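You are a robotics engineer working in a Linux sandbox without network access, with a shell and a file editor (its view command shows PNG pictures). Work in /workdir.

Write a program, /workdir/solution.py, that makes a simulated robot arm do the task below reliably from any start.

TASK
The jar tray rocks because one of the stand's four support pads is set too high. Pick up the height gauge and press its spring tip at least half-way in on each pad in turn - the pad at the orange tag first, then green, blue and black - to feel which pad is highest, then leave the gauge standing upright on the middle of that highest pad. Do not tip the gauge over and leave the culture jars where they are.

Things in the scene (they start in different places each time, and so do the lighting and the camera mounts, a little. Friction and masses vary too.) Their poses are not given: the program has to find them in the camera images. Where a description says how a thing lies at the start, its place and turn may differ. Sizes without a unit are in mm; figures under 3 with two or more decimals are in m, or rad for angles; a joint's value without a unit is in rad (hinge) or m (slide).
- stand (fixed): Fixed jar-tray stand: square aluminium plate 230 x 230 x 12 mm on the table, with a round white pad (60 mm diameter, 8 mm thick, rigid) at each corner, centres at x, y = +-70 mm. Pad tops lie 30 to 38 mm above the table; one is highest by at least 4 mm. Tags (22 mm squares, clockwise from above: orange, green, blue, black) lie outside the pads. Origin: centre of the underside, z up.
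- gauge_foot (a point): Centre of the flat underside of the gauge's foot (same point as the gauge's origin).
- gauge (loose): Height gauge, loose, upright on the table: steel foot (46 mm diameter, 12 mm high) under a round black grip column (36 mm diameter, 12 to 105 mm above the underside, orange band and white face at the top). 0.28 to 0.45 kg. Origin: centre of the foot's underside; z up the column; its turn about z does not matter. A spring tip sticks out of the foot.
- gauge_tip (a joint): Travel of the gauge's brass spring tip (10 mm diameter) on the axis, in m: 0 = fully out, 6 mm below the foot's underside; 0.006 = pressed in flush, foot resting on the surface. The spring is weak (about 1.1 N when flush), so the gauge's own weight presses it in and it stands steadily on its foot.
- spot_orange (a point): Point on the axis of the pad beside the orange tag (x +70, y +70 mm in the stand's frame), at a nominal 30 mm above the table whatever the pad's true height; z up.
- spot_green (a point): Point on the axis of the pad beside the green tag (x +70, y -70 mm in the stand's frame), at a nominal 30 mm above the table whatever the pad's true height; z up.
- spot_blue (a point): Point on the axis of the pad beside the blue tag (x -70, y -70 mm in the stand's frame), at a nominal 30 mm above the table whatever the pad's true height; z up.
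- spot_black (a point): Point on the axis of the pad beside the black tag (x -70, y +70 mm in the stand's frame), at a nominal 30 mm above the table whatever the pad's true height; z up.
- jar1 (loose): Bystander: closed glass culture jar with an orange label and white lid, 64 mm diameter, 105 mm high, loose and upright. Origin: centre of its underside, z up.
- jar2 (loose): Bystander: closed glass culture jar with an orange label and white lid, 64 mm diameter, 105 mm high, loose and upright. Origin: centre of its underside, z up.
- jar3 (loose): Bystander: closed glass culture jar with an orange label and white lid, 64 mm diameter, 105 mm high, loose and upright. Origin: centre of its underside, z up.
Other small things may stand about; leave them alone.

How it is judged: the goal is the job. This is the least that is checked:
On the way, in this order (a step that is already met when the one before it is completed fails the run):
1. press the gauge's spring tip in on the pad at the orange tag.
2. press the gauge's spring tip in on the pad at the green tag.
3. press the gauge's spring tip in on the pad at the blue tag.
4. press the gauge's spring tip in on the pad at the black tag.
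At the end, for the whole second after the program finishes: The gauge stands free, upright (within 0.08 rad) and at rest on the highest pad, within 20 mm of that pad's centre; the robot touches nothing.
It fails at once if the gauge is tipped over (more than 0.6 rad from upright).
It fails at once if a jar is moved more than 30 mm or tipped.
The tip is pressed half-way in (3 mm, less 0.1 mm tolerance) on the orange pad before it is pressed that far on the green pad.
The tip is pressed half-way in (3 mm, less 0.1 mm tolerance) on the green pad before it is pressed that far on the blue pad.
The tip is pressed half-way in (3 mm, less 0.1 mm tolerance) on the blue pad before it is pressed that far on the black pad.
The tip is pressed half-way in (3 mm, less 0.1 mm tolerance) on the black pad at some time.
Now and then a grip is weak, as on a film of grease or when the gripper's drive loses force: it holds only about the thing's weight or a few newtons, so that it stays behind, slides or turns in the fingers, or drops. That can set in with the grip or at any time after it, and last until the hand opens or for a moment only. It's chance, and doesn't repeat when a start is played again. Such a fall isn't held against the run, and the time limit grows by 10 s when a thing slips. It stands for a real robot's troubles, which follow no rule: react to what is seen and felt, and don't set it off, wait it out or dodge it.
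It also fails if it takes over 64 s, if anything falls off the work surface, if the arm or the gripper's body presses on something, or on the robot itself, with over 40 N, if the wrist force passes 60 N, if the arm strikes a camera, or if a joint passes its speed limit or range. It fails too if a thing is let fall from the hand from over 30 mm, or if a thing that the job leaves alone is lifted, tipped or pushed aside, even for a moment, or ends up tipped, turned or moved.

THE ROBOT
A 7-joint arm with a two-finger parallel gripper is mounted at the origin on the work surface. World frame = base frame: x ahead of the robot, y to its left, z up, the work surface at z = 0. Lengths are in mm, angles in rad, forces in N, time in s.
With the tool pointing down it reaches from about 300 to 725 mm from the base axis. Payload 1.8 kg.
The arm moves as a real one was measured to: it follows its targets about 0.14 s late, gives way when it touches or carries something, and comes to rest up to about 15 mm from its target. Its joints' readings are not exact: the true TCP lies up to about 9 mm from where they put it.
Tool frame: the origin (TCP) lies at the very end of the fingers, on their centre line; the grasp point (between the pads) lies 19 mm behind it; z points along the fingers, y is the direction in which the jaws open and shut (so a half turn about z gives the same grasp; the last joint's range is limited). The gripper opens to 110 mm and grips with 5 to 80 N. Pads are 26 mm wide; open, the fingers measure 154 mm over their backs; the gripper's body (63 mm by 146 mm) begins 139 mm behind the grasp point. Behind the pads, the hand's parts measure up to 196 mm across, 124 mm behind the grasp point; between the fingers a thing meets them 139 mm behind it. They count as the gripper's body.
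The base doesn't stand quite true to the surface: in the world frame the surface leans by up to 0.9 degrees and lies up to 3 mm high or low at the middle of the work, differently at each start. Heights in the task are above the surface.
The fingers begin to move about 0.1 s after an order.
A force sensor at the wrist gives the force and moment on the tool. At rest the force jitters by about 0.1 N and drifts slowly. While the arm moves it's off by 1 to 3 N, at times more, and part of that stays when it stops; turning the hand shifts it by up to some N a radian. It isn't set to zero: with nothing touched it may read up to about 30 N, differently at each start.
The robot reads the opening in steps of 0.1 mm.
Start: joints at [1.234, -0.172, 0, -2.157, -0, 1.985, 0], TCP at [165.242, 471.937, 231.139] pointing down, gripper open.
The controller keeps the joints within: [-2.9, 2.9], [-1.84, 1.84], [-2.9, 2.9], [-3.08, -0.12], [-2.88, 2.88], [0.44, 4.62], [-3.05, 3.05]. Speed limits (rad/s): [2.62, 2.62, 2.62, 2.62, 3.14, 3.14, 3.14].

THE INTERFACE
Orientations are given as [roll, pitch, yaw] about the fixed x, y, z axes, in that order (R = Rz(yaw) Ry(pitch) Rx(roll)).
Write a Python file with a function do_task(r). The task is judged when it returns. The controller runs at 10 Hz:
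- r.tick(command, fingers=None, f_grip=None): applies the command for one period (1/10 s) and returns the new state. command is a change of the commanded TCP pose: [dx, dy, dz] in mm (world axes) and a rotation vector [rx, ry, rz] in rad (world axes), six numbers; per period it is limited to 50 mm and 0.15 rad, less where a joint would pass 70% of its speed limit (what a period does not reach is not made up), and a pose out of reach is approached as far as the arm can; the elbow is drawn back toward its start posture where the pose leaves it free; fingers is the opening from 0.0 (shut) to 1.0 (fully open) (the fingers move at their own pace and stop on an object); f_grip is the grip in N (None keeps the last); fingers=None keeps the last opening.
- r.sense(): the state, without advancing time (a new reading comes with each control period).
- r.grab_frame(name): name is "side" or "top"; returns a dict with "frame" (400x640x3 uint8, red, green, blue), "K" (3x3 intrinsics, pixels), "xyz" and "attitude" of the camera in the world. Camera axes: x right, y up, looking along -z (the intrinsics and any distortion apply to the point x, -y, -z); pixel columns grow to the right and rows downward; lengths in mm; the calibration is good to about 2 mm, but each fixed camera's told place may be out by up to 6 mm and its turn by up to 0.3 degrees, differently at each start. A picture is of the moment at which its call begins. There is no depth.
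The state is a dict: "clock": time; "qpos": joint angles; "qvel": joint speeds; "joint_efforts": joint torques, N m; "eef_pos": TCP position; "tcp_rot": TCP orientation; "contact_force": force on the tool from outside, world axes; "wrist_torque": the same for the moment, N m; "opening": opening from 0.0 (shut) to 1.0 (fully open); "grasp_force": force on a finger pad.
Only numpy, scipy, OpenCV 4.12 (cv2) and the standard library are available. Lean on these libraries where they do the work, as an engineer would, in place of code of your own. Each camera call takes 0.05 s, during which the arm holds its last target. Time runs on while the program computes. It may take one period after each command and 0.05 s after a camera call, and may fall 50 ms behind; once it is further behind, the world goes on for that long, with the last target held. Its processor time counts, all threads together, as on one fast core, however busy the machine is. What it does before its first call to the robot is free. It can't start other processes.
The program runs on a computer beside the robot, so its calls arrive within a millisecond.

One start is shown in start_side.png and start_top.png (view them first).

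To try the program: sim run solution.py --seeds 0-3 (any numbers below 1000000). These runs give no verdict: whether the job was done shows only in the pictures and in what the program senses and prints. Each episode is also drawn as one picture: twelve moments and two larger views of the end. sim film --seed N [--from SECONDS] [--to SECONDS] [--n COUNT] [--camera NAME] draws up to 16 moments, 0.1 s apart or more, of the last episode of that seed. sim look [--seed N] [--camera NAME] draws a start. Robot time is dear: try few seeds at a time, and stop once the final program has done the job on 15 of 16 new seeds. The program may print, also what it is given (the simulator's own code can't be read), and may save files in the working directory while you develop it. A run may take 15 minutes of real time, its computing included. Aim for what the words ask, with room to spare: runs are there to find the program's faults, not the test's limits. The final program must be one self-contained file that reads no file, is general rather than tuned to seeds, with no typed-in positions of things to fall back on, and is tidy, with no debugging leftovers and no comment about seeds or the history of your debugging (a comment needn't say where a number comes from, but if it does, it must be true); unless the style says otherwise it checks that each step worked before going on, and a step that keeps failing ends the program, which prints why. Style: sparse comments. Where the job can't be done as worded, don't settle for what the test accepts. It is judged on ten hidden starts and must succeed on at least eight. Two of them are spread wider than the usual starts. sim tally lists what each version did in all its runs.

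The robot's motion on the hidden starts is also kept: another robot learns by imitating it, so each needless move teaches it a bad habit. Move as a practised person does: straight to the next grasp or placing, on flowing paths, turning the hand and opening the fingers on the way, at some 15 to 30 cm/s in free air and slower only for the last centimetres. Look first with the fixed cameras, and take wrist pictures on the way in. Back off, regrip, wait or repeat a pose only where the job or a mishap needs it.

View /workdir/start_side.png

View /workdir/start_top.png

```bash
cd /workdir; ls -la; sim --help; sim run --help; sim look --help; sim film --help; nproc; python3 -c "import cv2,scipy,numpy;print(cv2.__version__,scipy.__version__,numpy.__version__)"
```

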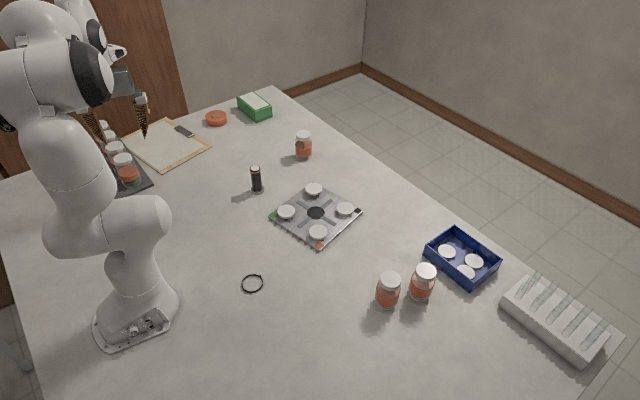

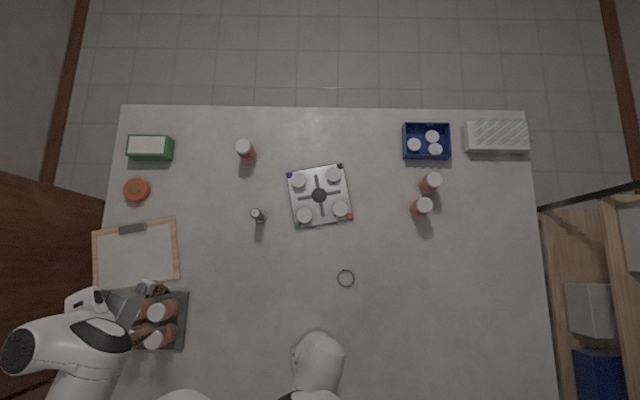

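```text
total 632
drwxr-xr-x  3 agent agent   4096 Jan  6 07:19 .
drwxr-xr-x 23 root  root    4096 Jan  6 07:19 ..
drwxr-xr-x  2 agent agent   4096 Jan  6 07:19 pics
-rw-r--r--  1 agent agent 320742 Jan  1  1970 start_side.png
-rw-r--r--  1 agent agent 308846 Jan  1  1970 start_top.png
usage: sim [-h] {run,look,film,tally} ...

positional arguments:
  {run,look,film,tally}

options:
  -h, --help            show this help message and exit
usage: sim run [-h] [--seeds SEEDS] [--film] program

positional arguments:
  program

options:
  -h, --help     show this help message and exit
  --seeds SEEDS
  --film
usage: sim look [-h] [--seed SEED] [--camera CAMERA]

options:
  -h, --help       show this help message and exit
  --seed SEED
  --camera CAMERA
usage: sim film [-h] [--seed SEED] [--from START] [--to STOP] [--n N]
                [--camera CAMERA]

options:
  -h, --help       show this help message and exit
  --seed SEED
  --from START
  --to STOP
  --n N
  --camera CAMERA
4
4.12.0 1.16.1 2.3.5
```

```bash
cd /workdir; mkdir -p data; cat > grab.py <<'E'
import numpy as np, pickle, time, os
def do_task(r):
    s=r.sense()
    d={n:r.grab_frame(n) for n in ("side","top")}
    d2={n:r.grab_frame(n) for n in ("side","top")}
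    k=len(os.listdir('data'))
    pickle.dump((d,d2,s),open('data/f%03d.pkl'%k,'wb'))
    print(k,s if k==0 else '')
    for n in d: print({a:b for a,b in d[n].items() if a!='frame'})
E
sim run grab.py --seeds 0-3; ls data pics; sim tally
```

```text
seed 0: ran (1.5 s)
  peaks (forces smoothed over 0.04 s; joint_speed as a share of its limit): {'wrist_N': 0.04, 'joint_speed': 0.0}
  printed:
    2 
    {'K': array([[406.01489883,   0.        , 319.62328322],
           [  0.        , 406.01489883, 205.38000108],
           [  0.        ,   0.        ,   1.        ]]), 'xyz': array([ -28.41812132, -764.31196924,  961.03087248]), 'attitude': array([ 7.98302912e-01,  1.10226173e-04, -6.73916528e-01])}
    {'K': array([[302.87437592,   0.        , 323.07992926],
           [  0.        , 302.87437592, 201.84703161],
           [  0.        ,   0.        ,   1.        ]]), 'xyz': array([ 296.88399594,  -41.58247202, 1166.50558902]), 'attitude': array([ 0.22653107,  0.01060476, -1.59493041])}
seed 1: ran (1.5 s)
  peaks (forces smoothed over 0.04 s; joint_speed as a share of its limit): {'wrist_N': 0.03, 'joint_speed': 0.0}
  printed:
    3 
    {'K': array([[406.01489883,   0.        , 319.62328322],
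           [  0.        , 406.01489883, 205.38000108],
           [  0.        ,   0.        ,   1.        ]]), 'xyz': array([ -17.23730238, -740.78722836,  987.38230991]), 'attitude': array([ 0.77263565,  0.02782481, -0.69948758])}
    {'K': array([[302.87437592,   0.        , 323.07992926],
           [  0.        , 302.87437592, 201.84703161],
           [  0.        ,   0.        ,   1.        ]]), 'xyz': array([ 292.93839483,  -20.61308208, 1188.69469532]), 'attitude': array([ 0.2211609 ,  0.00742529, -1.60976813])}
seed 2: ran (1.5 s)
  peaks (forces smoothed over 0.04 s; joint_speed as a share of its limit): {'wrist_N': 0.03, 'joint_speed': 0.0}
  printed:
    1 
    {'K': array([[406.01489883,   0.        , 319.62328322],
           [  0.        , 406.01489883, 205.38000108],
           [  0.        ,   0.        ,   1.        ]]), 'xyz': array([ -35.03205502, -748.89747935,  992.42443689]), 'attitude': array([ 0.77997273, -0.00324371, -0.70267798])}
    {'K': array([[302.87437592,   0.        , 323.07992926],
           [  0.        , 302.87437592, 201.84703161],
           [  0.        ,   0.        ,   1.        ]]), 'xyz': array([ 286.30963291,  -17.51836961, 1191.3141459 ]), 'attitude': array([ 0.23230449,  0.00775543, -1.66932674])}
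seed 3: ran (1.5 s)
  peaks (forces smoothed over 0.04 s; joint_speed as a share of its limit): {'wrist_N': 0.03, 'joint_speed': 0.0}
  printed:
    0 {'clock': 0.0, 'qpos': array([ 1.23400289e+00, -1.70983249e-01, -1.25784476e-03, -2.15619505e+00,
            8.64280449e-06,  1.98518534e+00,  2.96435978e-06]), 'qvel': array([ 1.71367996e-04,  2.35851079e-03, -5.27854412e-04, -1.67128716e-03,
            1.81699372e-04, -1.75456744e-03,  1.57327727e-05]), 'joint_efforts': array([  0.48690115, -27.37554174,   0.46758678,  25.01431959,
             0.74922776,   2.60247509,  -0.03929648]), 'eef_pos': array([165.87071931, 471.93328664, 231.02418993]), 'tcp_rot': array([-3.14137072e+00,  2.65919731e-05,  1.23275695e+00]), 'contact_force': array([2.17083522, 0.01998729, 0.2588173 ]), 'wrist_torque': array([ 0.00036432, -0.0314003 , -0.01840534]), 'grasp_force': 0.0, 'opening': 1.0004343891402716}
    {'K': array([[406.01489883,   0.        , 319.62328322],
           [  0.        , 406.01489883, 205.38000108],
           [  0.        ,   0.        ,   1.        ]]), 'xyz': array([ -63.38343413, -736.54504176,  950.64732233]), 'attitude': array([ 0.80182487, -0.01919168, -0.6964614 ])}
    {'K': array([[302.87437592,   0.        , 323.07992926],
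           [  0.        , 302.87437592, 201.84703161],
           [  0.        ,   0.        ,   1.        ]]), 'xyz': array([ 285.84809123,  -26.24337699, 1185.04504132]), 'attitude': array([ 0.21509394, -0.00498976, -1.48060961])}
4 run
data:
f000.pkl
f001.pkl
f002.pkl
f003.pkl

pics:
version 1, grab.py: 4 runs, on seeds 0-3; peak wrist force 0 N, highest fall 0 mm, largest shift of a thing to be left alone 0 mm
The program as it stands hasn't run.
```

```bash
cd /workdir; sim look --seed 5; sim look --seed 6 --camera top; ls pics; cat > grab.py <<'E'
import numpy as np, pickle, time, os
def do_task(r):
    s=r.sense()
    d={n:r.grab_frame(n) for n in ("side","top")}
    d2={n:r.grab_frame(n) for n in ("side","top")}
    k='%d'%(abs(d['top']['xyz'][0])*1000)
    pickle.dump((d,d2,s),open('data/g%s.pkl'%k,'wb'))
    print(k)
E
sim run grab.py --seeds 0-15 | grep -v peaks | tr '\n' ' '
```

```text
picture: /workdir/pics/look_1.png
picture: /workdir/pics/look_2.png
look_1.png
look_2.png
seed 0: ran (1.5 s)   printed:     296883 seed 1: ran (1.5 s)   printed:     292938 seed 2: ran (1.5 s)   printed:     286309 seed 3: ran (1.5 s)   printed:     285848 seed 4: ran (1.5 s)   printed:     291221 seed 5: ran (1.5 s)   printed:     290282 seed 6: ran (1.5 s)   printed:     329448 seed 7: ran (1.5 s)   printed:     269073 seed 8: ran (1.5 s)   printed:     315676 seed 9: ran (1.5 s)   printed:     301448 seed 10: ran (1.5 s)   printed:     328153 seed 11: ran (1.5 s)   printed:     279084 seed 12: ran (1.5 s)   printed:     285957 seed 13: ran (1.5 s)   printed:     324528 seed 14: ran (1.5 s)   printed:     302051 seed 15: ran (1.5 s)   printed:     283305 16 run
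```

```bash
cd /workdir; i=0; for k in 296883 292938 286309 285848 291221 290282 329448 269073 315676 301448 328153 279084 285957 324528 302051 283305; do mv data/g$k.pkl data/s$i.pkl; i=$((i+1)); done; rm data/f*; cat > view.py <<'E'
import pickle,cv2,numpy as np
for n in('top','side'):
    ims=[]
    for i in range(16):
        d=pickle.load(open(f'data/s{i}.pkl','rb'))[0]
        f=d[n]['frame'][:,:,::-1]
        f=f[70:330,130:530] if n=='top' else f[80:340,140:540]
        ims.append(f)
    cv2.imwrite(f'm_{n}.png',np.vstack([np.hstack(ims[j*4:j*4+4]) for j in range(4)]))
E
python3 view.py
```

View /workdir/m_top.png

View /workdir/m_side.png

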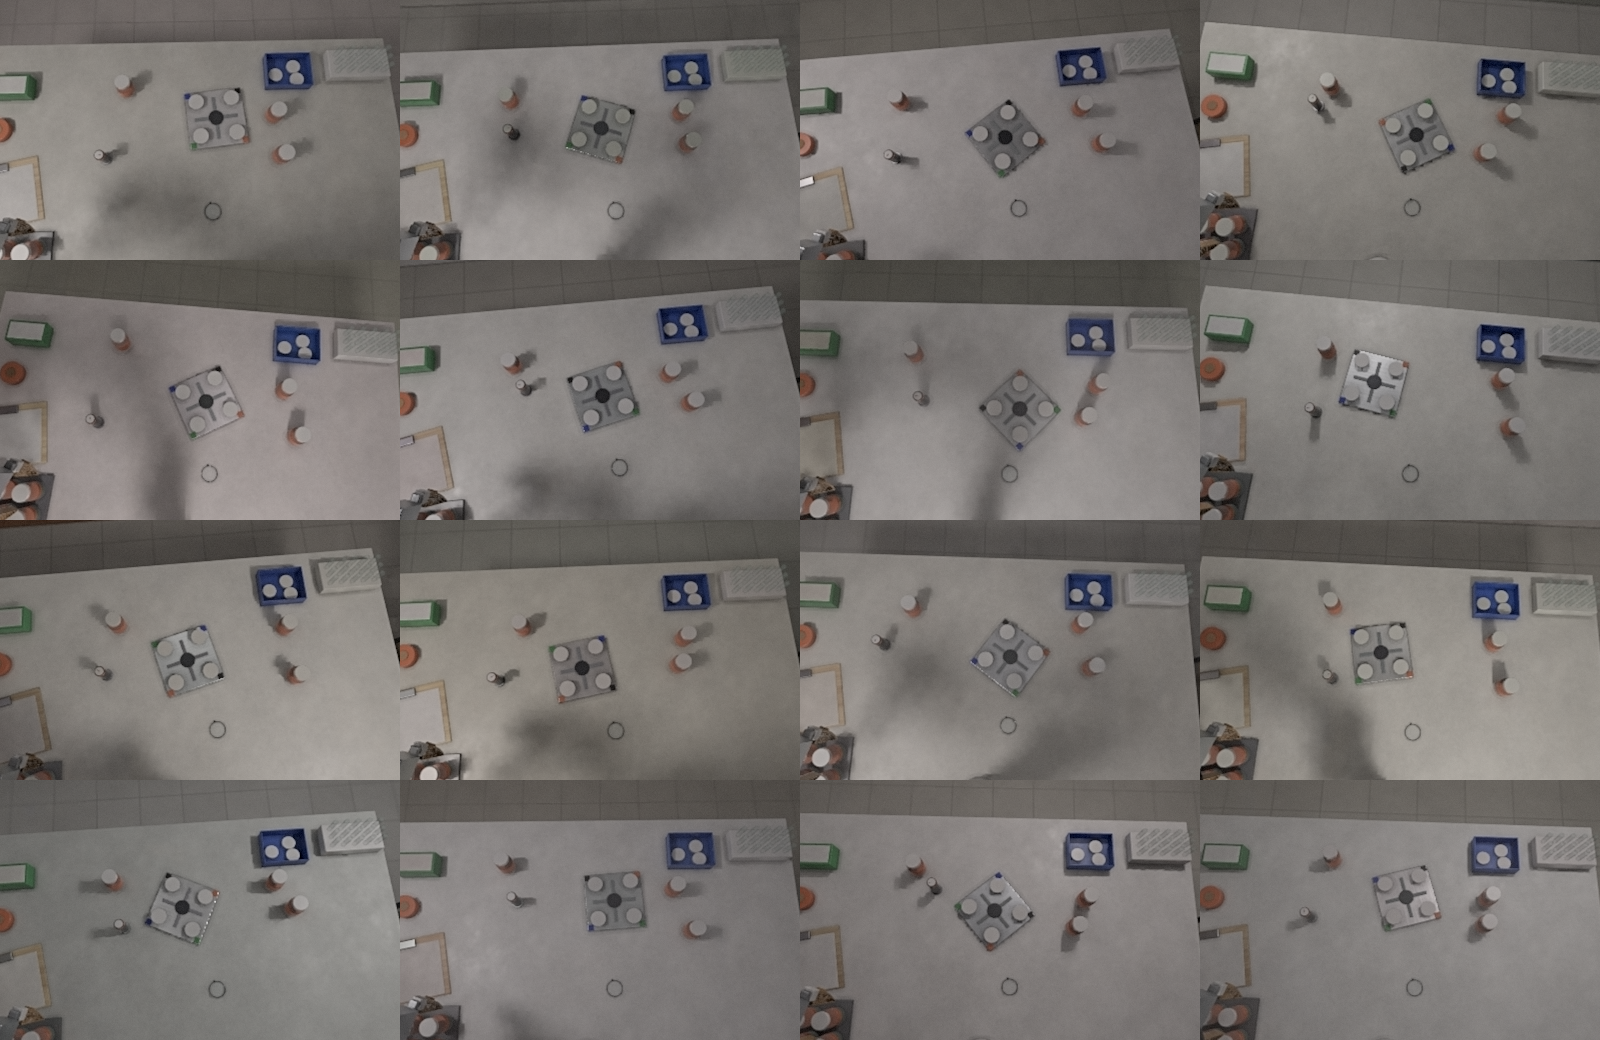

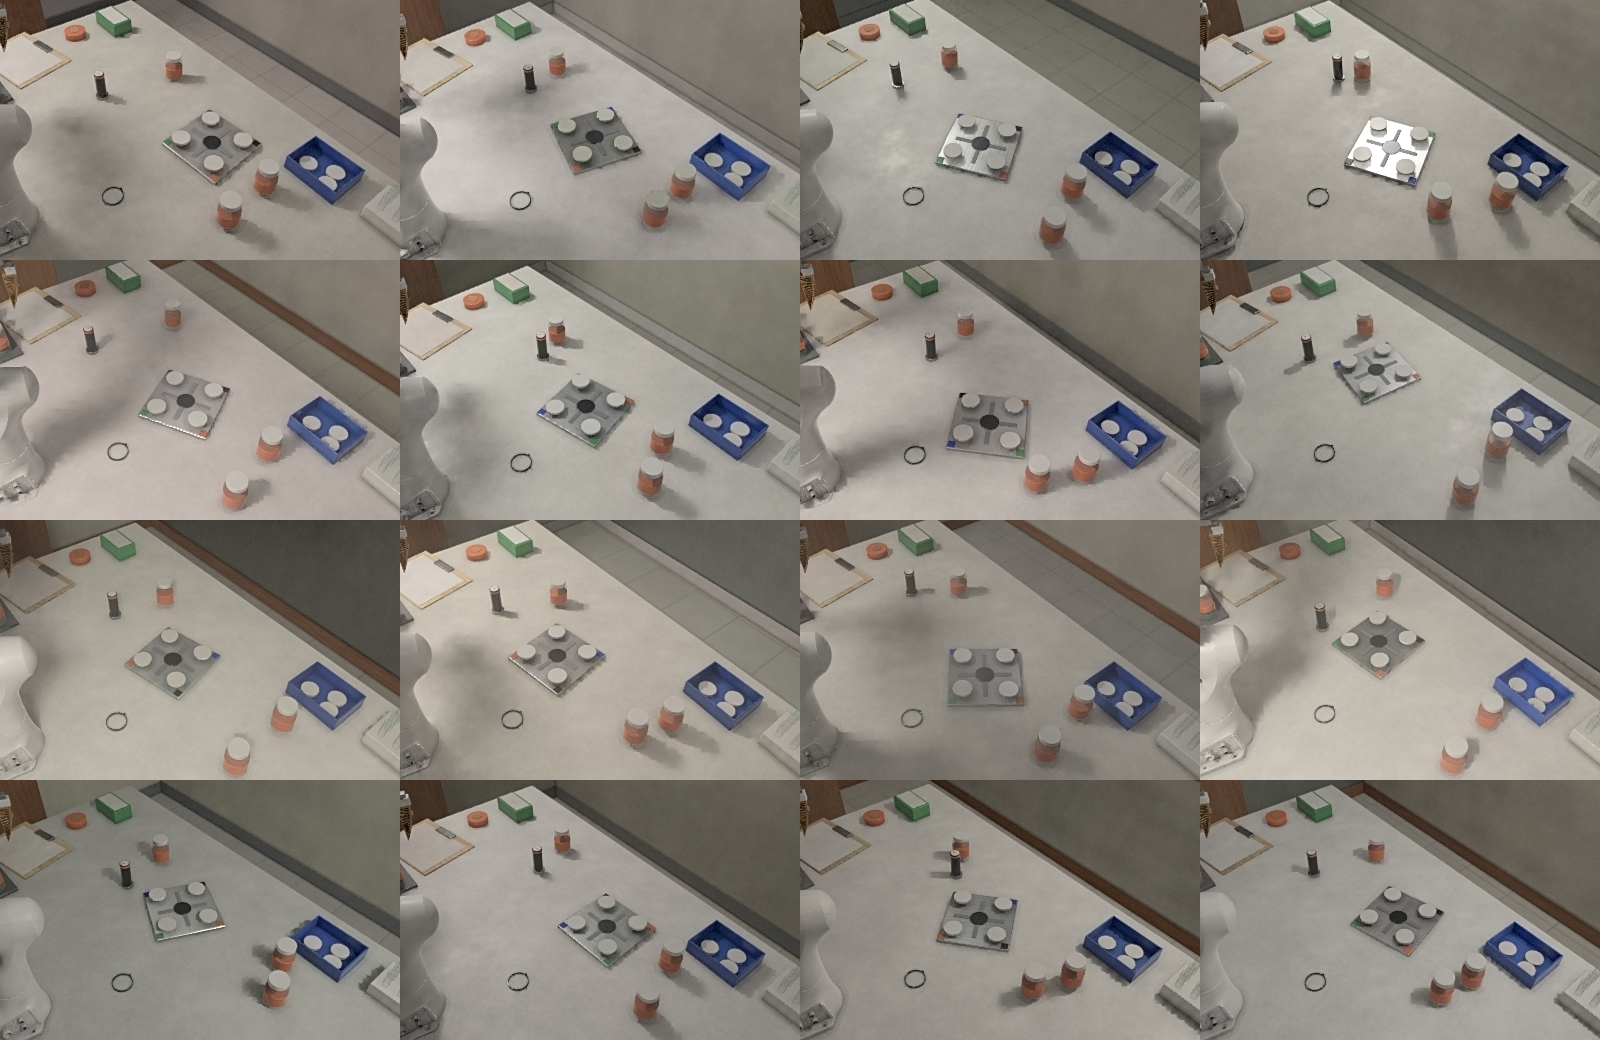

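```bash
cd /workdir; cat > view2.py <<'E'
import pickle,cv2,numpy as np
from scipy.spatial.transform import Rotation as Ro
def proj(c,P):
    R=Ro.from_euler('xyz',c['attitude']).as_matrix()
    q=(P-c['xyz'])@R*[1,-1,-1]
    q=q@c['K'].T
    return (q[...,:2]/q[...,2:]).astype(np.float32)
rows=[]
for i in (1,3,7,14):
    d=pickle.load(open(f'data/s{i}.pkl','rb'))[0]
    X,Y=np.meshgrid(np.arange(750,350,-1.),np.arange(450,-350,-1.),indexing='ij')
    P=np.stack([X,Y,0*X+12],-1)
    rows.append(np.hstack([cv2.remap(d[n]['frame'][:,:,::-1].copy(),proj(d[n],P),None,cv2.INTER_CUBIC) for n in('top','side')]))
cv2.imwrite('v.png',np.vstack(rows))
E
python3 view2.py
```

View /workdir/v.png

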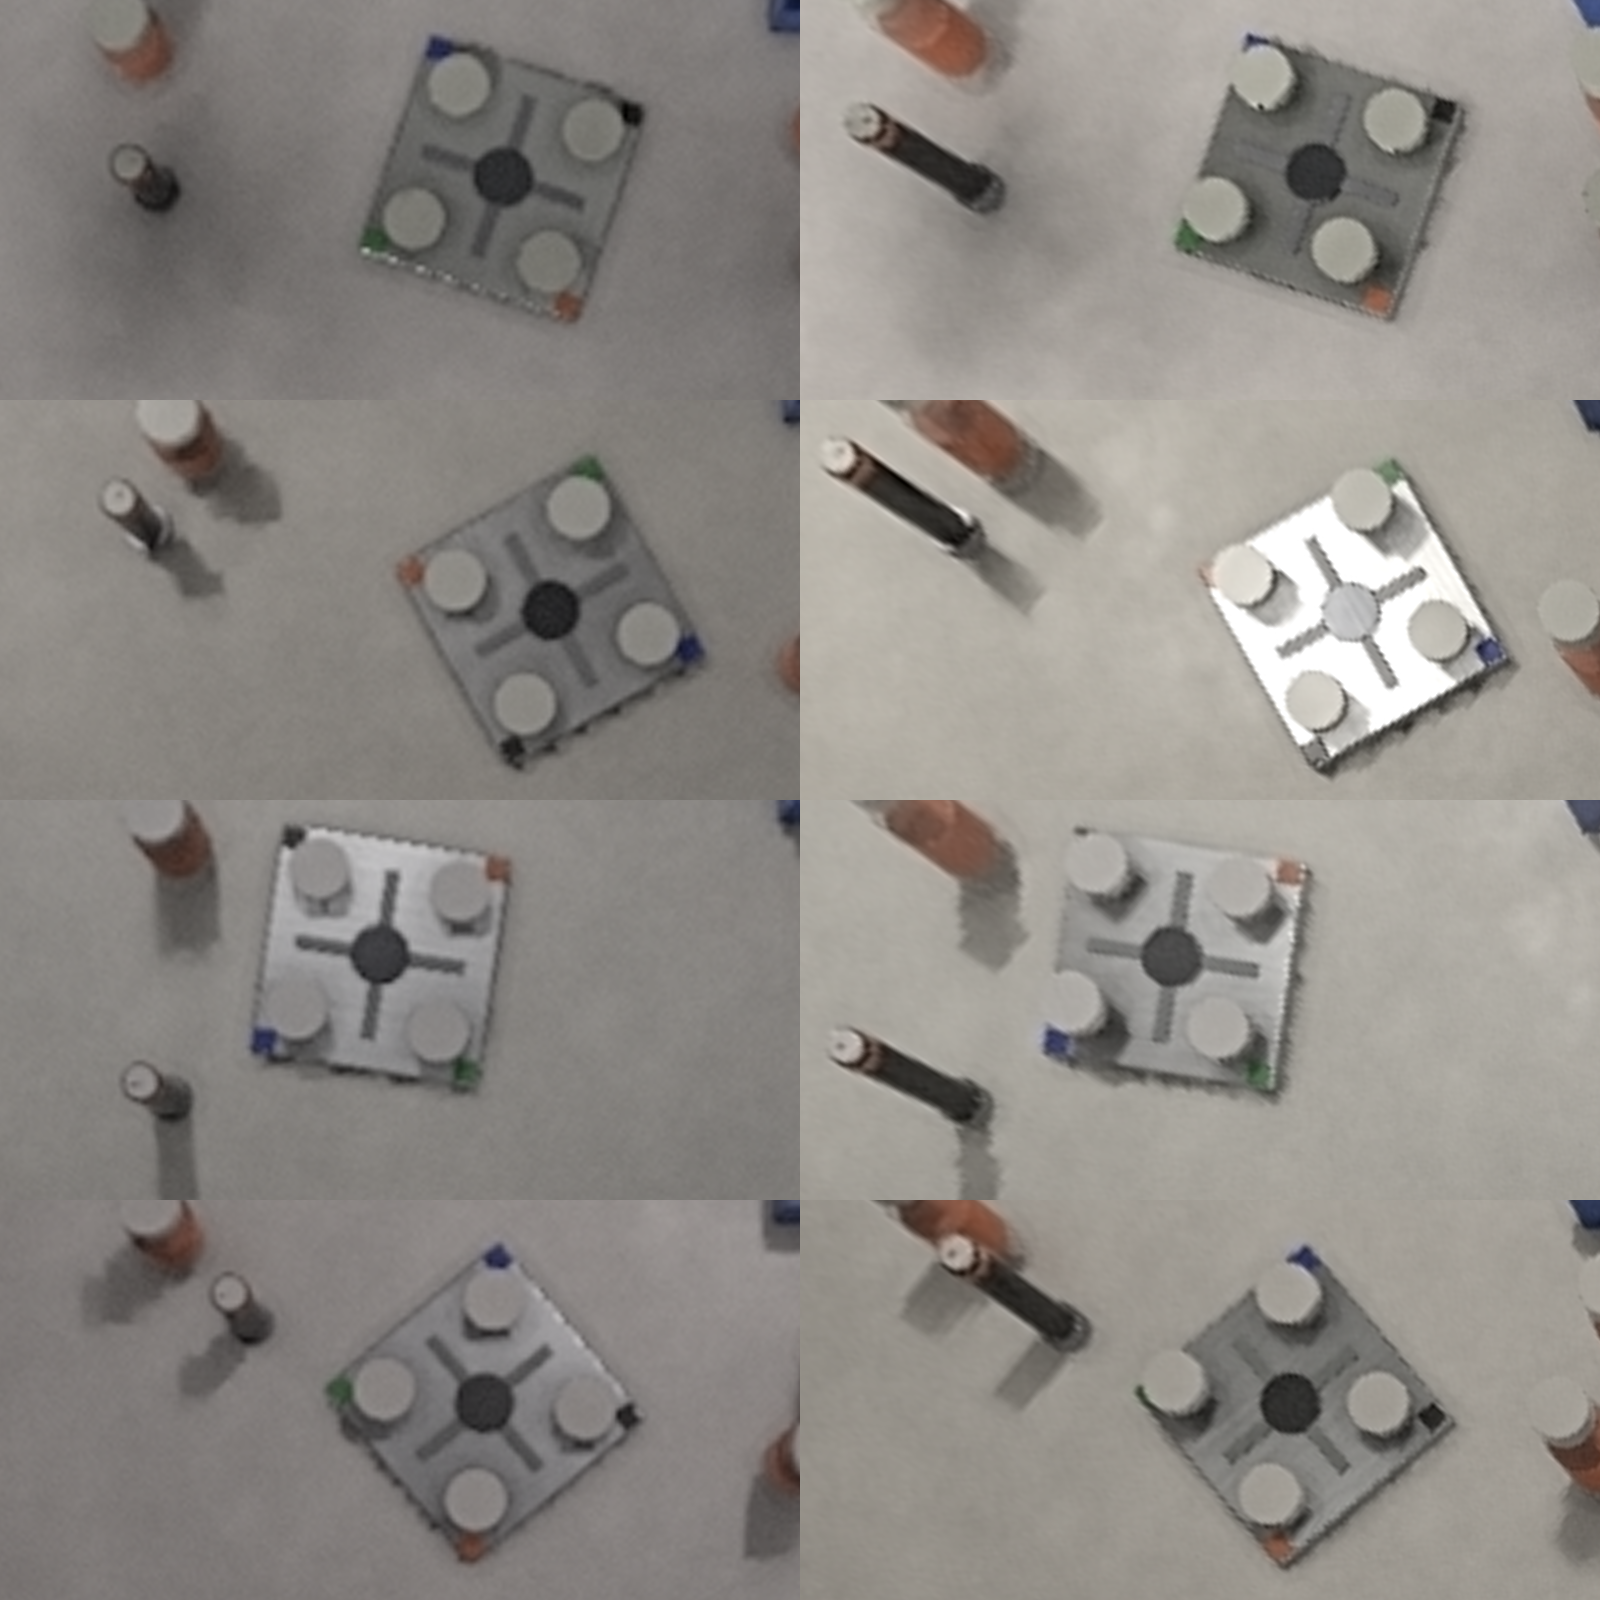

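```bash
cd /workdir; cat > view3.py <<'E'
import pickle,cv2,numpy as np
def crop(i,n,x,y,w=100,h=80,k=0):
    d=pickle.load(open(f'data/s{i}.pkl','rb'))[k]
    return cv2.resize(d[n]['frame'][y:y+h,x:x+w,::-1],None,fx=5,fy=5,interpolation=cv2.INTER_NEAREST)
cv2.imwrite('v.png',np.vstack([np.hstack([crop(1,'side',285,180),crop(7,'side',268,152),crop(12,'side',275,170)]),np.hstack([crop(1,'side',230,120),crop(1,'side',70,70),crop(1,'top',200,160)])]))
d=pickle.load(open(f'data/s1.pkl','rb'))
print((d[0]['side']['frame'].astype(float)-d[1]['side']['frame']).std(),(d[0]['top']['frame'].astype(float)-d[1]['top']['frame']).std(), d[0]['top'].keys())
E
python3 view3.py
```

View /workdir/v.png

```text
1.9060508477441334 2.5357368484479124 dict_keys(['frame', 'K', 'xyz', 'attitude'])
```

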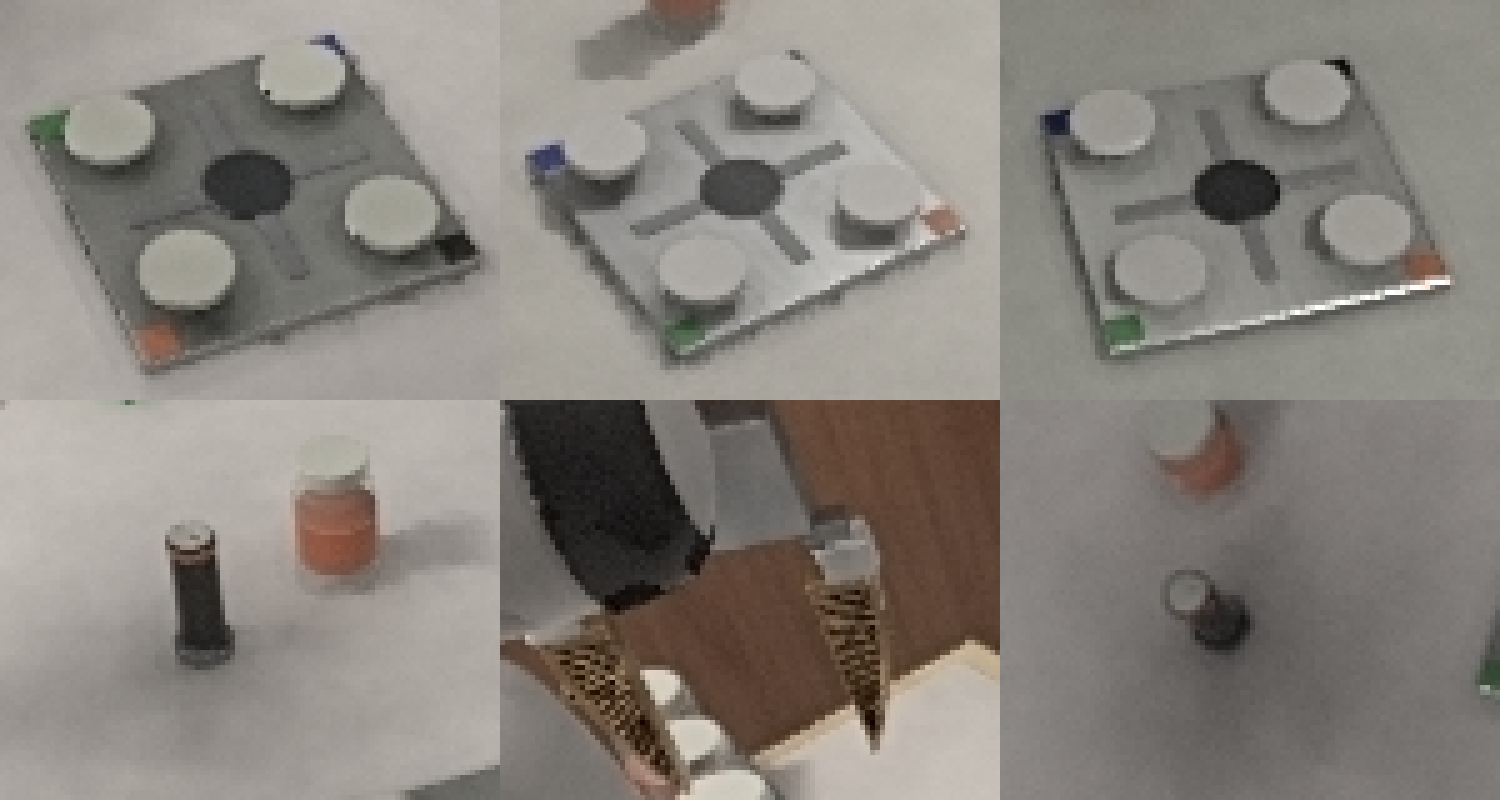

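```bash
cd /workdir; cat > percep.py <<'E'
import cv2
import numpy as np
from scipy.optimize import least_squares
from scipy.spatial.transform import Rotation

cv2.setNumThreads(1)

TAGS = ("orange", "green", "blue", "black")
CORNERS = np.array([[1, 1], [1, -1], [-1, -1], [-1, 1]], float)
PAD_OFFSET, PAD_RADIUS, PAD_LOW, PAD_HIGH = 70.0, 30.0, 30.0, 38.0
PLATE_TOP, TAG_OFFSET = 12.0, 101.0
GAUGE_HEIGHT, COLUMN_RADIUS, FOOT_RADIUS = 105.0, 18.0, 23.0
JAR_RADIUS, JAR_HEIGHT = 32.0, 105.0

CELL = 4.0
GRID = np.stack(np.meshgrid(np.arange(150, 900, CELL), np.arange(-650, 650, CELL), indexing="ij"), -1)


class Failure(Exception):
    pass


def turn(angle):
    c, s = np.cos(angle), np.sin(angle)
    return np.array([[c, -s], [s, c]])


def at_height(xy, z):
    xy = np.asarray(xy, float)
    return np.concatenate([xy, np.full(xy.shape[:-1] + (1,), z)], -1)


class View:
    def __init__(self, shot):
        self.image = shot["frame"].astype(np.float32)
        self.origin = np.asarray(shot["xyz"], float)
        axes = Rotation.from_euler("xyz", shot["attitude"]).as_matrix() * [1, -1, -1]
        self.matrix = shot["K"] @ axes.T

    def project(self, points):
        q = (points - self.origin) @ self.matrix.T
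        return q[..., :2] / q[..., 2:]

    def sample(self, xy, z):
        uv = self.project(at_height(xy, z)).astype(np.float32)
        return cv2.remap(self.image, uv, None, cv2.INTER_LINEAR, borderMode=cv2.BORDER_REPLICATE)

    def across(self, xy):
        d = xy - self.origin[:2]
        return d[..., ::-1] * [-1, 1] / np.linalg.norm(d, axis=-1, keepdims=True)

    def rays(self, xy, z):
        """Colours and slopes (horizontal run per unit of height) of the pixels inside an outline."""
        hull = cv2.convexHull(np.rint(self.project(np.vstack([at_height(xy, h) for h in z]))).astype(np.int32))
        mask = cv2.fillConvexPoly(np.zeros(self.image.shape[:2], np.uint8), hull, 1)
        v, u = np.nonzero(mask)
        d = np.column_stack([u, v, np.ones(len(u))]) @ np.linalg.inv(self.matrix).T
        return self.image[v, u].astype(float), d[:, :2] / d[:, 2:]


def circle(centre, radius, n=16):
    a = np.linspace(0, 2 * np.pi, n, endpoint=False)
    return centre + radius * np.column_stack([np.cos(a), np.sin(a)])


def colour_maps(image):
    """How orange, green, blue and dark each cell is, from 0 to 1."""
    r, g, b = np.log(cv2.GaussianBlur(image, (0, 0), 0.8) + 8).transpose(2, 0, 1)
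    grey = (r + g + b) / 3
    r, g, b = r - np.median(r - g), g, b - np.median(b - g)
    dark = cv2.morphologyEx(grey, cv2.MORPH_BLACKHAT, np.ones((21, 21), np.uint8))
    maps = [np.minimum(r - g, r - b) / 0.4, np.minimum(g - r, g - b) / 0.25, np.minimum(b - r, b - g) / 0.4,
            dark / 0.7 - 2 * np.ptp([r, g, b], axis=0)]
    return [np.clip(m, 0, 1) for m in maps]


def layer_residual(colours, slopes, layers):
    """Misfit of a picture painted in layers over a shaded background, each layer in its best colour."""
    free, columns = np.ones(len(colours)), []
    for cover in reversed(layers):
        columns.append(free * cover)
        free = free * (1 - cover)
    offset = slopes - slopes.mean(0)
    basis = np.column_stack(columns + [free, free[:, None] * offset / offset.std()])
    paint = np.linalg.solve(basis.T @ basis + 1e-3 * np.eye(basis.shape[1]), basis.T @ colours)
    return (basis @ paint - colours).ravel()


def soft(depth, blur=1.2):
    return 0.5 + 0.5 * np.tanh(depth / (2 * blur))


def cylinder_cover(view, slopes, xy, radius, low, high):
    start = view.origin[:2] - xy + slopes * (low - view.origin[2])
    rise = np.clip(-(start * slopes).sum(1) / ((slopes ** 2).sum(1) + 1e-9), 0, high - low)
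    return soft(radius - np.linalg.norm(start + slopes * rise[:, None], axis=1))


def fit_stand(view, guess):
    outline = guess[:2] + 112 * CORNERS @ turn(guess[2]).T
    colours, slopes = view.rays(outline, [PLATE_TOP])
    on_plate = view.origin[:2] + slopes * (PLATE_TOP - view.origin[2])
    pad_top = (PAD_LOW + PAD_HIGH) / 2

    def residual(p):
        local = (on_plate - p[:2]) @ turn(p[2])
        layers = [soft(30 - np.linalg.norm(local, axis=1))]
        layers += [soft(11 - np.abs(local - TAG_OFFSET * c).max(1)) for c in CORNERS]
        layers += [cylinder_cover(view, slopes, xy, PAD_RADIUS, pad_top - 2, pad_top) for xy in pad_centres(p)]
        return layer_residual(colours, slopes, layers)

    return least_squares(residual, guess, x_scale=[1, 1, 0.01], ftol=1e-3, max_nfev=10).x


def pad_centres(stand):
    return stand[:2] + PAD_OFFSET * CORNERS @ turn(stand[2]).T


def find_stand(views):
    maps = [colour_maps(v.sample(GRID, PLATE_TOP)) for v in views]
    grow = np.ones((3, 3), np.uint8)
    tags = [cv2.dilate(np.maximum(a, b), grow) for a, b in zip(*maps)]
    hub = cv2.blur(np.maximum(maps[0][3], maps[1][3]), (9, 9))
    margin = 40
    padded = [np.pad(t, margin) for t in tags]
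    rows, cols = hub.shape
    best = (0.0, None)
    for yaw in np.arange(0, 2 * np.pi, 0.05):
        score = hub.copy()
        for tag, (i, j) in zip(padded, margin + np.rint(TAG_OFFSET * CORNERS @ turn(yaw).T / CELL).astype(int)):
            score += tag[i:i + rows, j:j + cols]
        score = cv2.blur(score, (3, 3))
        cell = np.unravel_index(score.argmax(), score.shape)
        if score[cell] > best[0]:
            best = (score[cell], np.append(GRID[cell], yaw))
    print('stand score',best[0])
    if best[0] < 2.6:
        raise Failure("the stand is not in sight")
    return [fit_stand(v, best[1]) for v in views]


def gauge_layers(view, slopes, xy, z):
    parts = [(FOOT_RADIUS, 0, 12), (COLUMN_RADIUS, 12, GAUGE_HEIGHT), (COLUMN_RADIUS, 90, 98), (COLUMN_RADIUS, 98, GAUGE_HEIGHT),
             (15, GAUGE_HEIGHT, GAUGE_HEIGHT)]
    return [cylinder_cover(view, slopes, xy, radius, z + low, z + high) for radius, low, high in parts]


def fit_gauge(view, xy, z):
    for _ in range(2):
        colours, slopes = view.rays(circle(xy, 29), [z, z + GAUGE_HEIGHT])
        xy = least_squares(lambda p: layer_residual(colours, slopes, gauge_layers(view, slopes, p, z)), xy,
                           ftol=1e-3, max_nfev=10).x
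    return xy


def find_gauge(side, top, z=0.0):
    def grey(view, xy, height):
        return np.log(view.sample(xy, z + height).max(-1) + 8)

    flank = 32 * side.across(GRID)
    heights = (25, 42, 59, 76)
    column = [grey(side, GRID, h) for h in heights]
    contrast = [np.minimum(grey(side, GRID - flank, h), grey(side, GRID + flank, h)) - c for h, c in zip(heights, column)]
    face = grey(side, GRID, GAUGE_HEIGHT) - np.max(column, 0)
    above = grey(top, GRID, GAUGE_HEIGHT) - grey(top, GRID, 35)
    score = np.clip(contrast, -1, 0.8).mean(0) + np.clip(face, -1, 0.8) + 0.5 * np.clip(above, -1, 0.6)
    score = cv2.GaussianBlur(score, (0, 0), 0.8)
    cell = np.unravel_index(score.argmax(), score.shape)
    s2=score.copy(); s2[np.linalg.norm(GRID-GRID[cell],axis=-1)<40]=0
    print('gauge score',score[cell],s2.max(),GRID[np.unravel_index(s2.argmax(), score.shape)],GRID[cell])
    return [fit_gauge(v, GRID[cell], z) for v in (side, top)]


def find_jars(side, top):
    def orange(view):
        r, g, b = np.log(view.sample(GRID, 45) + 8).transpose(2, 0, 1)
        return np.clip((r - g - np.median(r - g)) / 0.35, 0, 1)
    a=cv2.blur(orange(side),(11,11)); b=cv2.blur(orange(top),(11,11))
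    score = a*np.sqrt(b)
    out=[]
    for k in range(6):
        cell = np.unravel_index(score.argmax(), score.shape)
        out.append((GRID[cell],round(float(score[cell]),2)))
        score[np.linalg.norm(GRID-GRID[cell],axis=-1)<64]=0
    return out
E
cat > tp.py <<'E'
import pickle,time,glob
from percep import *
np.set_printoptions(precision=2,suppress=True)
ims=[]
for i in range(16):
    d=pickle.load(open(f'data/s{i}.pkl','rb'))[0]
    vs=[View(d['side']),View(d['top'])]
    t=time.time();s=find_stand(vs);t1=time.time();g=find_gauge(*vs);t2=time.time();j=find_jars(*vs)
    print(i,s[1],s[0]-s[1],g[1],g[0]-g[1],'%.2f %.2f %.2f'%(t1-t,t2-t1,time.time()-t2));print('   ',*[f'{a} {b}' for a,b in j])
    f=cv2.resize(d['top']['frame'][90:290,180:480,::-1],None,fx=1.5,fy=1.5)
    def dr(xy,r,z,c): cv2.polylines(f,[np.rint(((vs[1].project(at_height(circle(xy,r),z))-[180,90]+.5)*1.5-.5)*8).astype(np.int32)],True,c,1,cv2.LINE_AA,3)
    for p,c in zip(pad_centres(s[1]),[(0,128,255),(0,255,0),(255,0,0),(0,0,0)]): dr(p,30,34,c)
    dr(g[1],18,105,(0,0,255))
    for a,b in j:
        if b>.3: dr(a,32,105,(255,255,0))
    ims.append(f)
cv2.imwrite('v.png',np.vstack([np.hstack(ims[j*4:j*4+4]) for j in range(4)]))
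E
OMP_NUM_THREADS=1 python3 tp.py
```

View /workdir/v.png

```text
stand score 4.8173056
gauge score 1.8953718 1.4443077 [ 754. -354.] [462. 298.]
0 [ 619.94 -126.06    3.24] [-9.44 -1.09 -0.01] [469.71 301.88] [-8.81  0.42] 0.12 0.11 0.02
    [726. 218.] 0.81 [150. 538.] 0.63 [ 598. -354.] 0.58 [ 438. -366.] 0.4 [150. 602.] 0.31 [ 514. -246.] 0.16
stand score 4.7207127
gauge score 1.849313 1.2443634 [554. -94.] [562. 282.]
1 [571.86 -52.52   2.82] [  4.3  -12.83  -0.02] [563.18 295.37] [  2.36 -17.86] 0.14 0.10 0.01
    [150. 538.] 0.73 [690. 282.] 0.73 [ 602. -382.] 0.42 [ 478. -390.] 0.27 [150. 602.] 0.14 [534. 646.] 0.13
stand score 4.834148
gauge score 1.8960601 1.4876201 [ 766. -350.] [502. 354.]
2 [539.93 -79.34   3.71] [2.85 5.17 0.01] [498.82 353.52] [4.71 9.64] 0.10 0.12 0.02
    [150. 534.] 0.84 [710. 310.] 0.81 [ 610. -386.] 0.7 [ 458. -446.] 0.54 [150. 598.] 0.47 [ 498. -226.] 0.15
stand score 4.569684
gauge score 1.8998313 1.5242198 [ 762. -354.] [618. 298.]
3 [540.04 -99.88   0.51] [-2.9 -2.1  0. ] [623.91 304.44] [-4.11 -6.06] 0.12 0.10 0.01
    [150. 522.] 0.83 [686. 242.] 0.72 [ 626. -446.] 0.71 [ 466. -358.] 0.43 [562. 646.] 0.28 [150. 586.] 0.18
stand score 4.699473
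gauge score 1.7641253 1.2455314 [ 754. -354.] [410. 342.]
4 [530.8  -65.51   3.65] [-1.61 -3.82 -0.  ] [414.11 349.24] [-4.11 -2.63] 0.10 0.11 0.02
    [722. 274.] 0.66 [150. 534.] 0.63 [ 578. -370.] 0.44 [ 402. -422.] 0.27 [558. 646.] 0.27 [150. 598.] 0.14
stand score 4.79011
gauge score 1.8790591 1.4288061 [ 754. -350.] [586. 234.]
5 [535.19 -66.69   4.93] [-0.18  3.49 -0.  ] [590.22 231.57] [-0.05 10.16] 0.10 0.12 0.02
    [674. 262.] 0.8 [ 574. -330.] 0.6 [150. 542.] 0.53 [ 450. -394.] 0.46 [150. 606.] 0.36 [ 638. -154.] 0.13
stand score 4.6529446
gauge score 1.7084857 1.407503 [ 766. -346.] [534. 238.]
6 [ 502.38 -139.17    5.49] [ 7.89  8.28 -0.01] [528.6  237.62] [10.16 10.81] 0.14 0.11 0.02
    [150. 538.] 0.76 [698. 266.] 0.67 [ 586. -434.] 0.62 [150. 602.] 0.54 [ 458. -378.] 0.44 [562. 646.] 0.22
stand score 4.466465
gauge score 1.8890119 1.1890244 [ 758. -346.] [446. 286.]
7 [596.01  70.54   4.56] [-1.97  8.13 -0.  ] [451.84 282.33] [-1.25  9.06] 0.10 0.12 0.02
    [686. 258.] 0.7 [150. 538.] 0.65 [ 618. -422.] 0.43 [150. 602.] 0.38 [ 442. -458.] 0.36 [558. 646.] 0.14
stand score 4.719382
gauge score 1.6488383 1.0066694 [ 754. -358.] [502. 290.]
8 [531.24 -19.15   1.81] [-4.6  -4.24  0.01] [502.58 300.5 ] [-3.27 -6.28] 0.12 0.11 0.01
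    [678. 226.] 0.71 [150. 526.] 0.57 [ 606. -414.] 0.55 [562. 646.] 0.39 [ 410. -426.] 0.34 [398.  38.] 0.09
stand score 4.705293
gauge score 1.8004473 1.3263828 [ 754. -346.] [466. 342.]
9 [509.62  20.61   1.74] [-13.43   2.17  -0.01] [475.14 345.08] [-16.27   0.71] 0.13 0.11 0.02
    [658. 238.] 0.66 [ 582. -386.] 0.57 [ 478. -354.] 0.41 [150. 534.] 0.4 [150. 598.] 0.17 [562. 646.] 0.15
stand score 4.1711783
gauge score 1.7824439 1.2636294 [ 754. -342.] [558. 406.]
10 [ 523.99 -103.36    4.08] [-5.42  8.02 -0.01] [561.26 399.22] [-5.92 12.46] 0.12 0.11 0.01
    [686. 282.] 0.6 [ 634. -374.] 0.56 [150. 546.] 0.38 [ 462. -414.] 0.31 [150. 610.] 0.26 [ 530. -250.] 0.09
stand score 4.6428957
gauge score 1.4451219 0.9016179 [186. 590.] [438. 218.]
11 [551.64  36.68   3.33] [ 5.68  0.07 -0.  ] [438.27 221.46] [7.89 3.57] 0.10 0.11 0.01
    [718. 226.] 0.73 [150. 530.] 0.62 [ 598. -406.] 0.53 [ 426. -442.] 0.36 [554. 646.] 0.36 [150. 594.] 0.15
stand score 4.8064604
gauge score 1.8851472 1.3799527 [ 826. -486.] [506. 238.]
12 [580.16  11.48   4.27] [-2.25  2.67  0.01] [512.77 242.59] [-4.45  1.87] 0.11 0.11 0.01
    [682. 262.] 0.8 [ 634. -358.] 0.69 [150. 530.] 0.65 [ 526. -418.] 0.57 [554. 646.] 0.28 [ 610. -130.] 0.14
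stand score 4.6248
gauge score 1.8772378 1.4220134 [ 754. -354.] [598. 278.]
13 [ 607.46 -102.53    4.79] [-12.41  -5.89  -0.  ] [606.89 285.36] [-13.2   -7.57] 0.12 0.11 0.02
    [150. 538.] 0.7 [738. 318.] 0.69 [ 622. -342.] 0.51 [ 454. -402.] 0.35 [150. 602.] 0.25 [554. 646.] 0.1
stand score 4.669508
gauge score 1.8605409 1.3877517 [ 838. -490.] [622. 194.]
14 [547.22 -34.33   2.26] [-0.6  -6.24  0.  ] [628.89 202.42] [-1.72 -9.1 ] 0.10 0.10 0.01
    [706. 262.] 0.69 [150. 530.] 0.68 [ 582. -390.] 0.55 [ 470. -346.] 0.4 [558. 646.] 0.23 [394. -38.] 0.1
stand score 4.57436
gauge score 1.8852161 1.2416304 [578. -90.] [510. 310.]
15 [609.56 -57.86   3.42] [-5.45 -6.42 -0.01] [515.72 317.  ] [-2.79 -3.37] 0.12 0.11 0.01
    [738. 230.] 0.71 [150. 534.] 0.71 [ 586. -382.] 0.41 [ 478. -366.] 0.3 [150. 598.] 0.24 [558. 646.] 0.23
```

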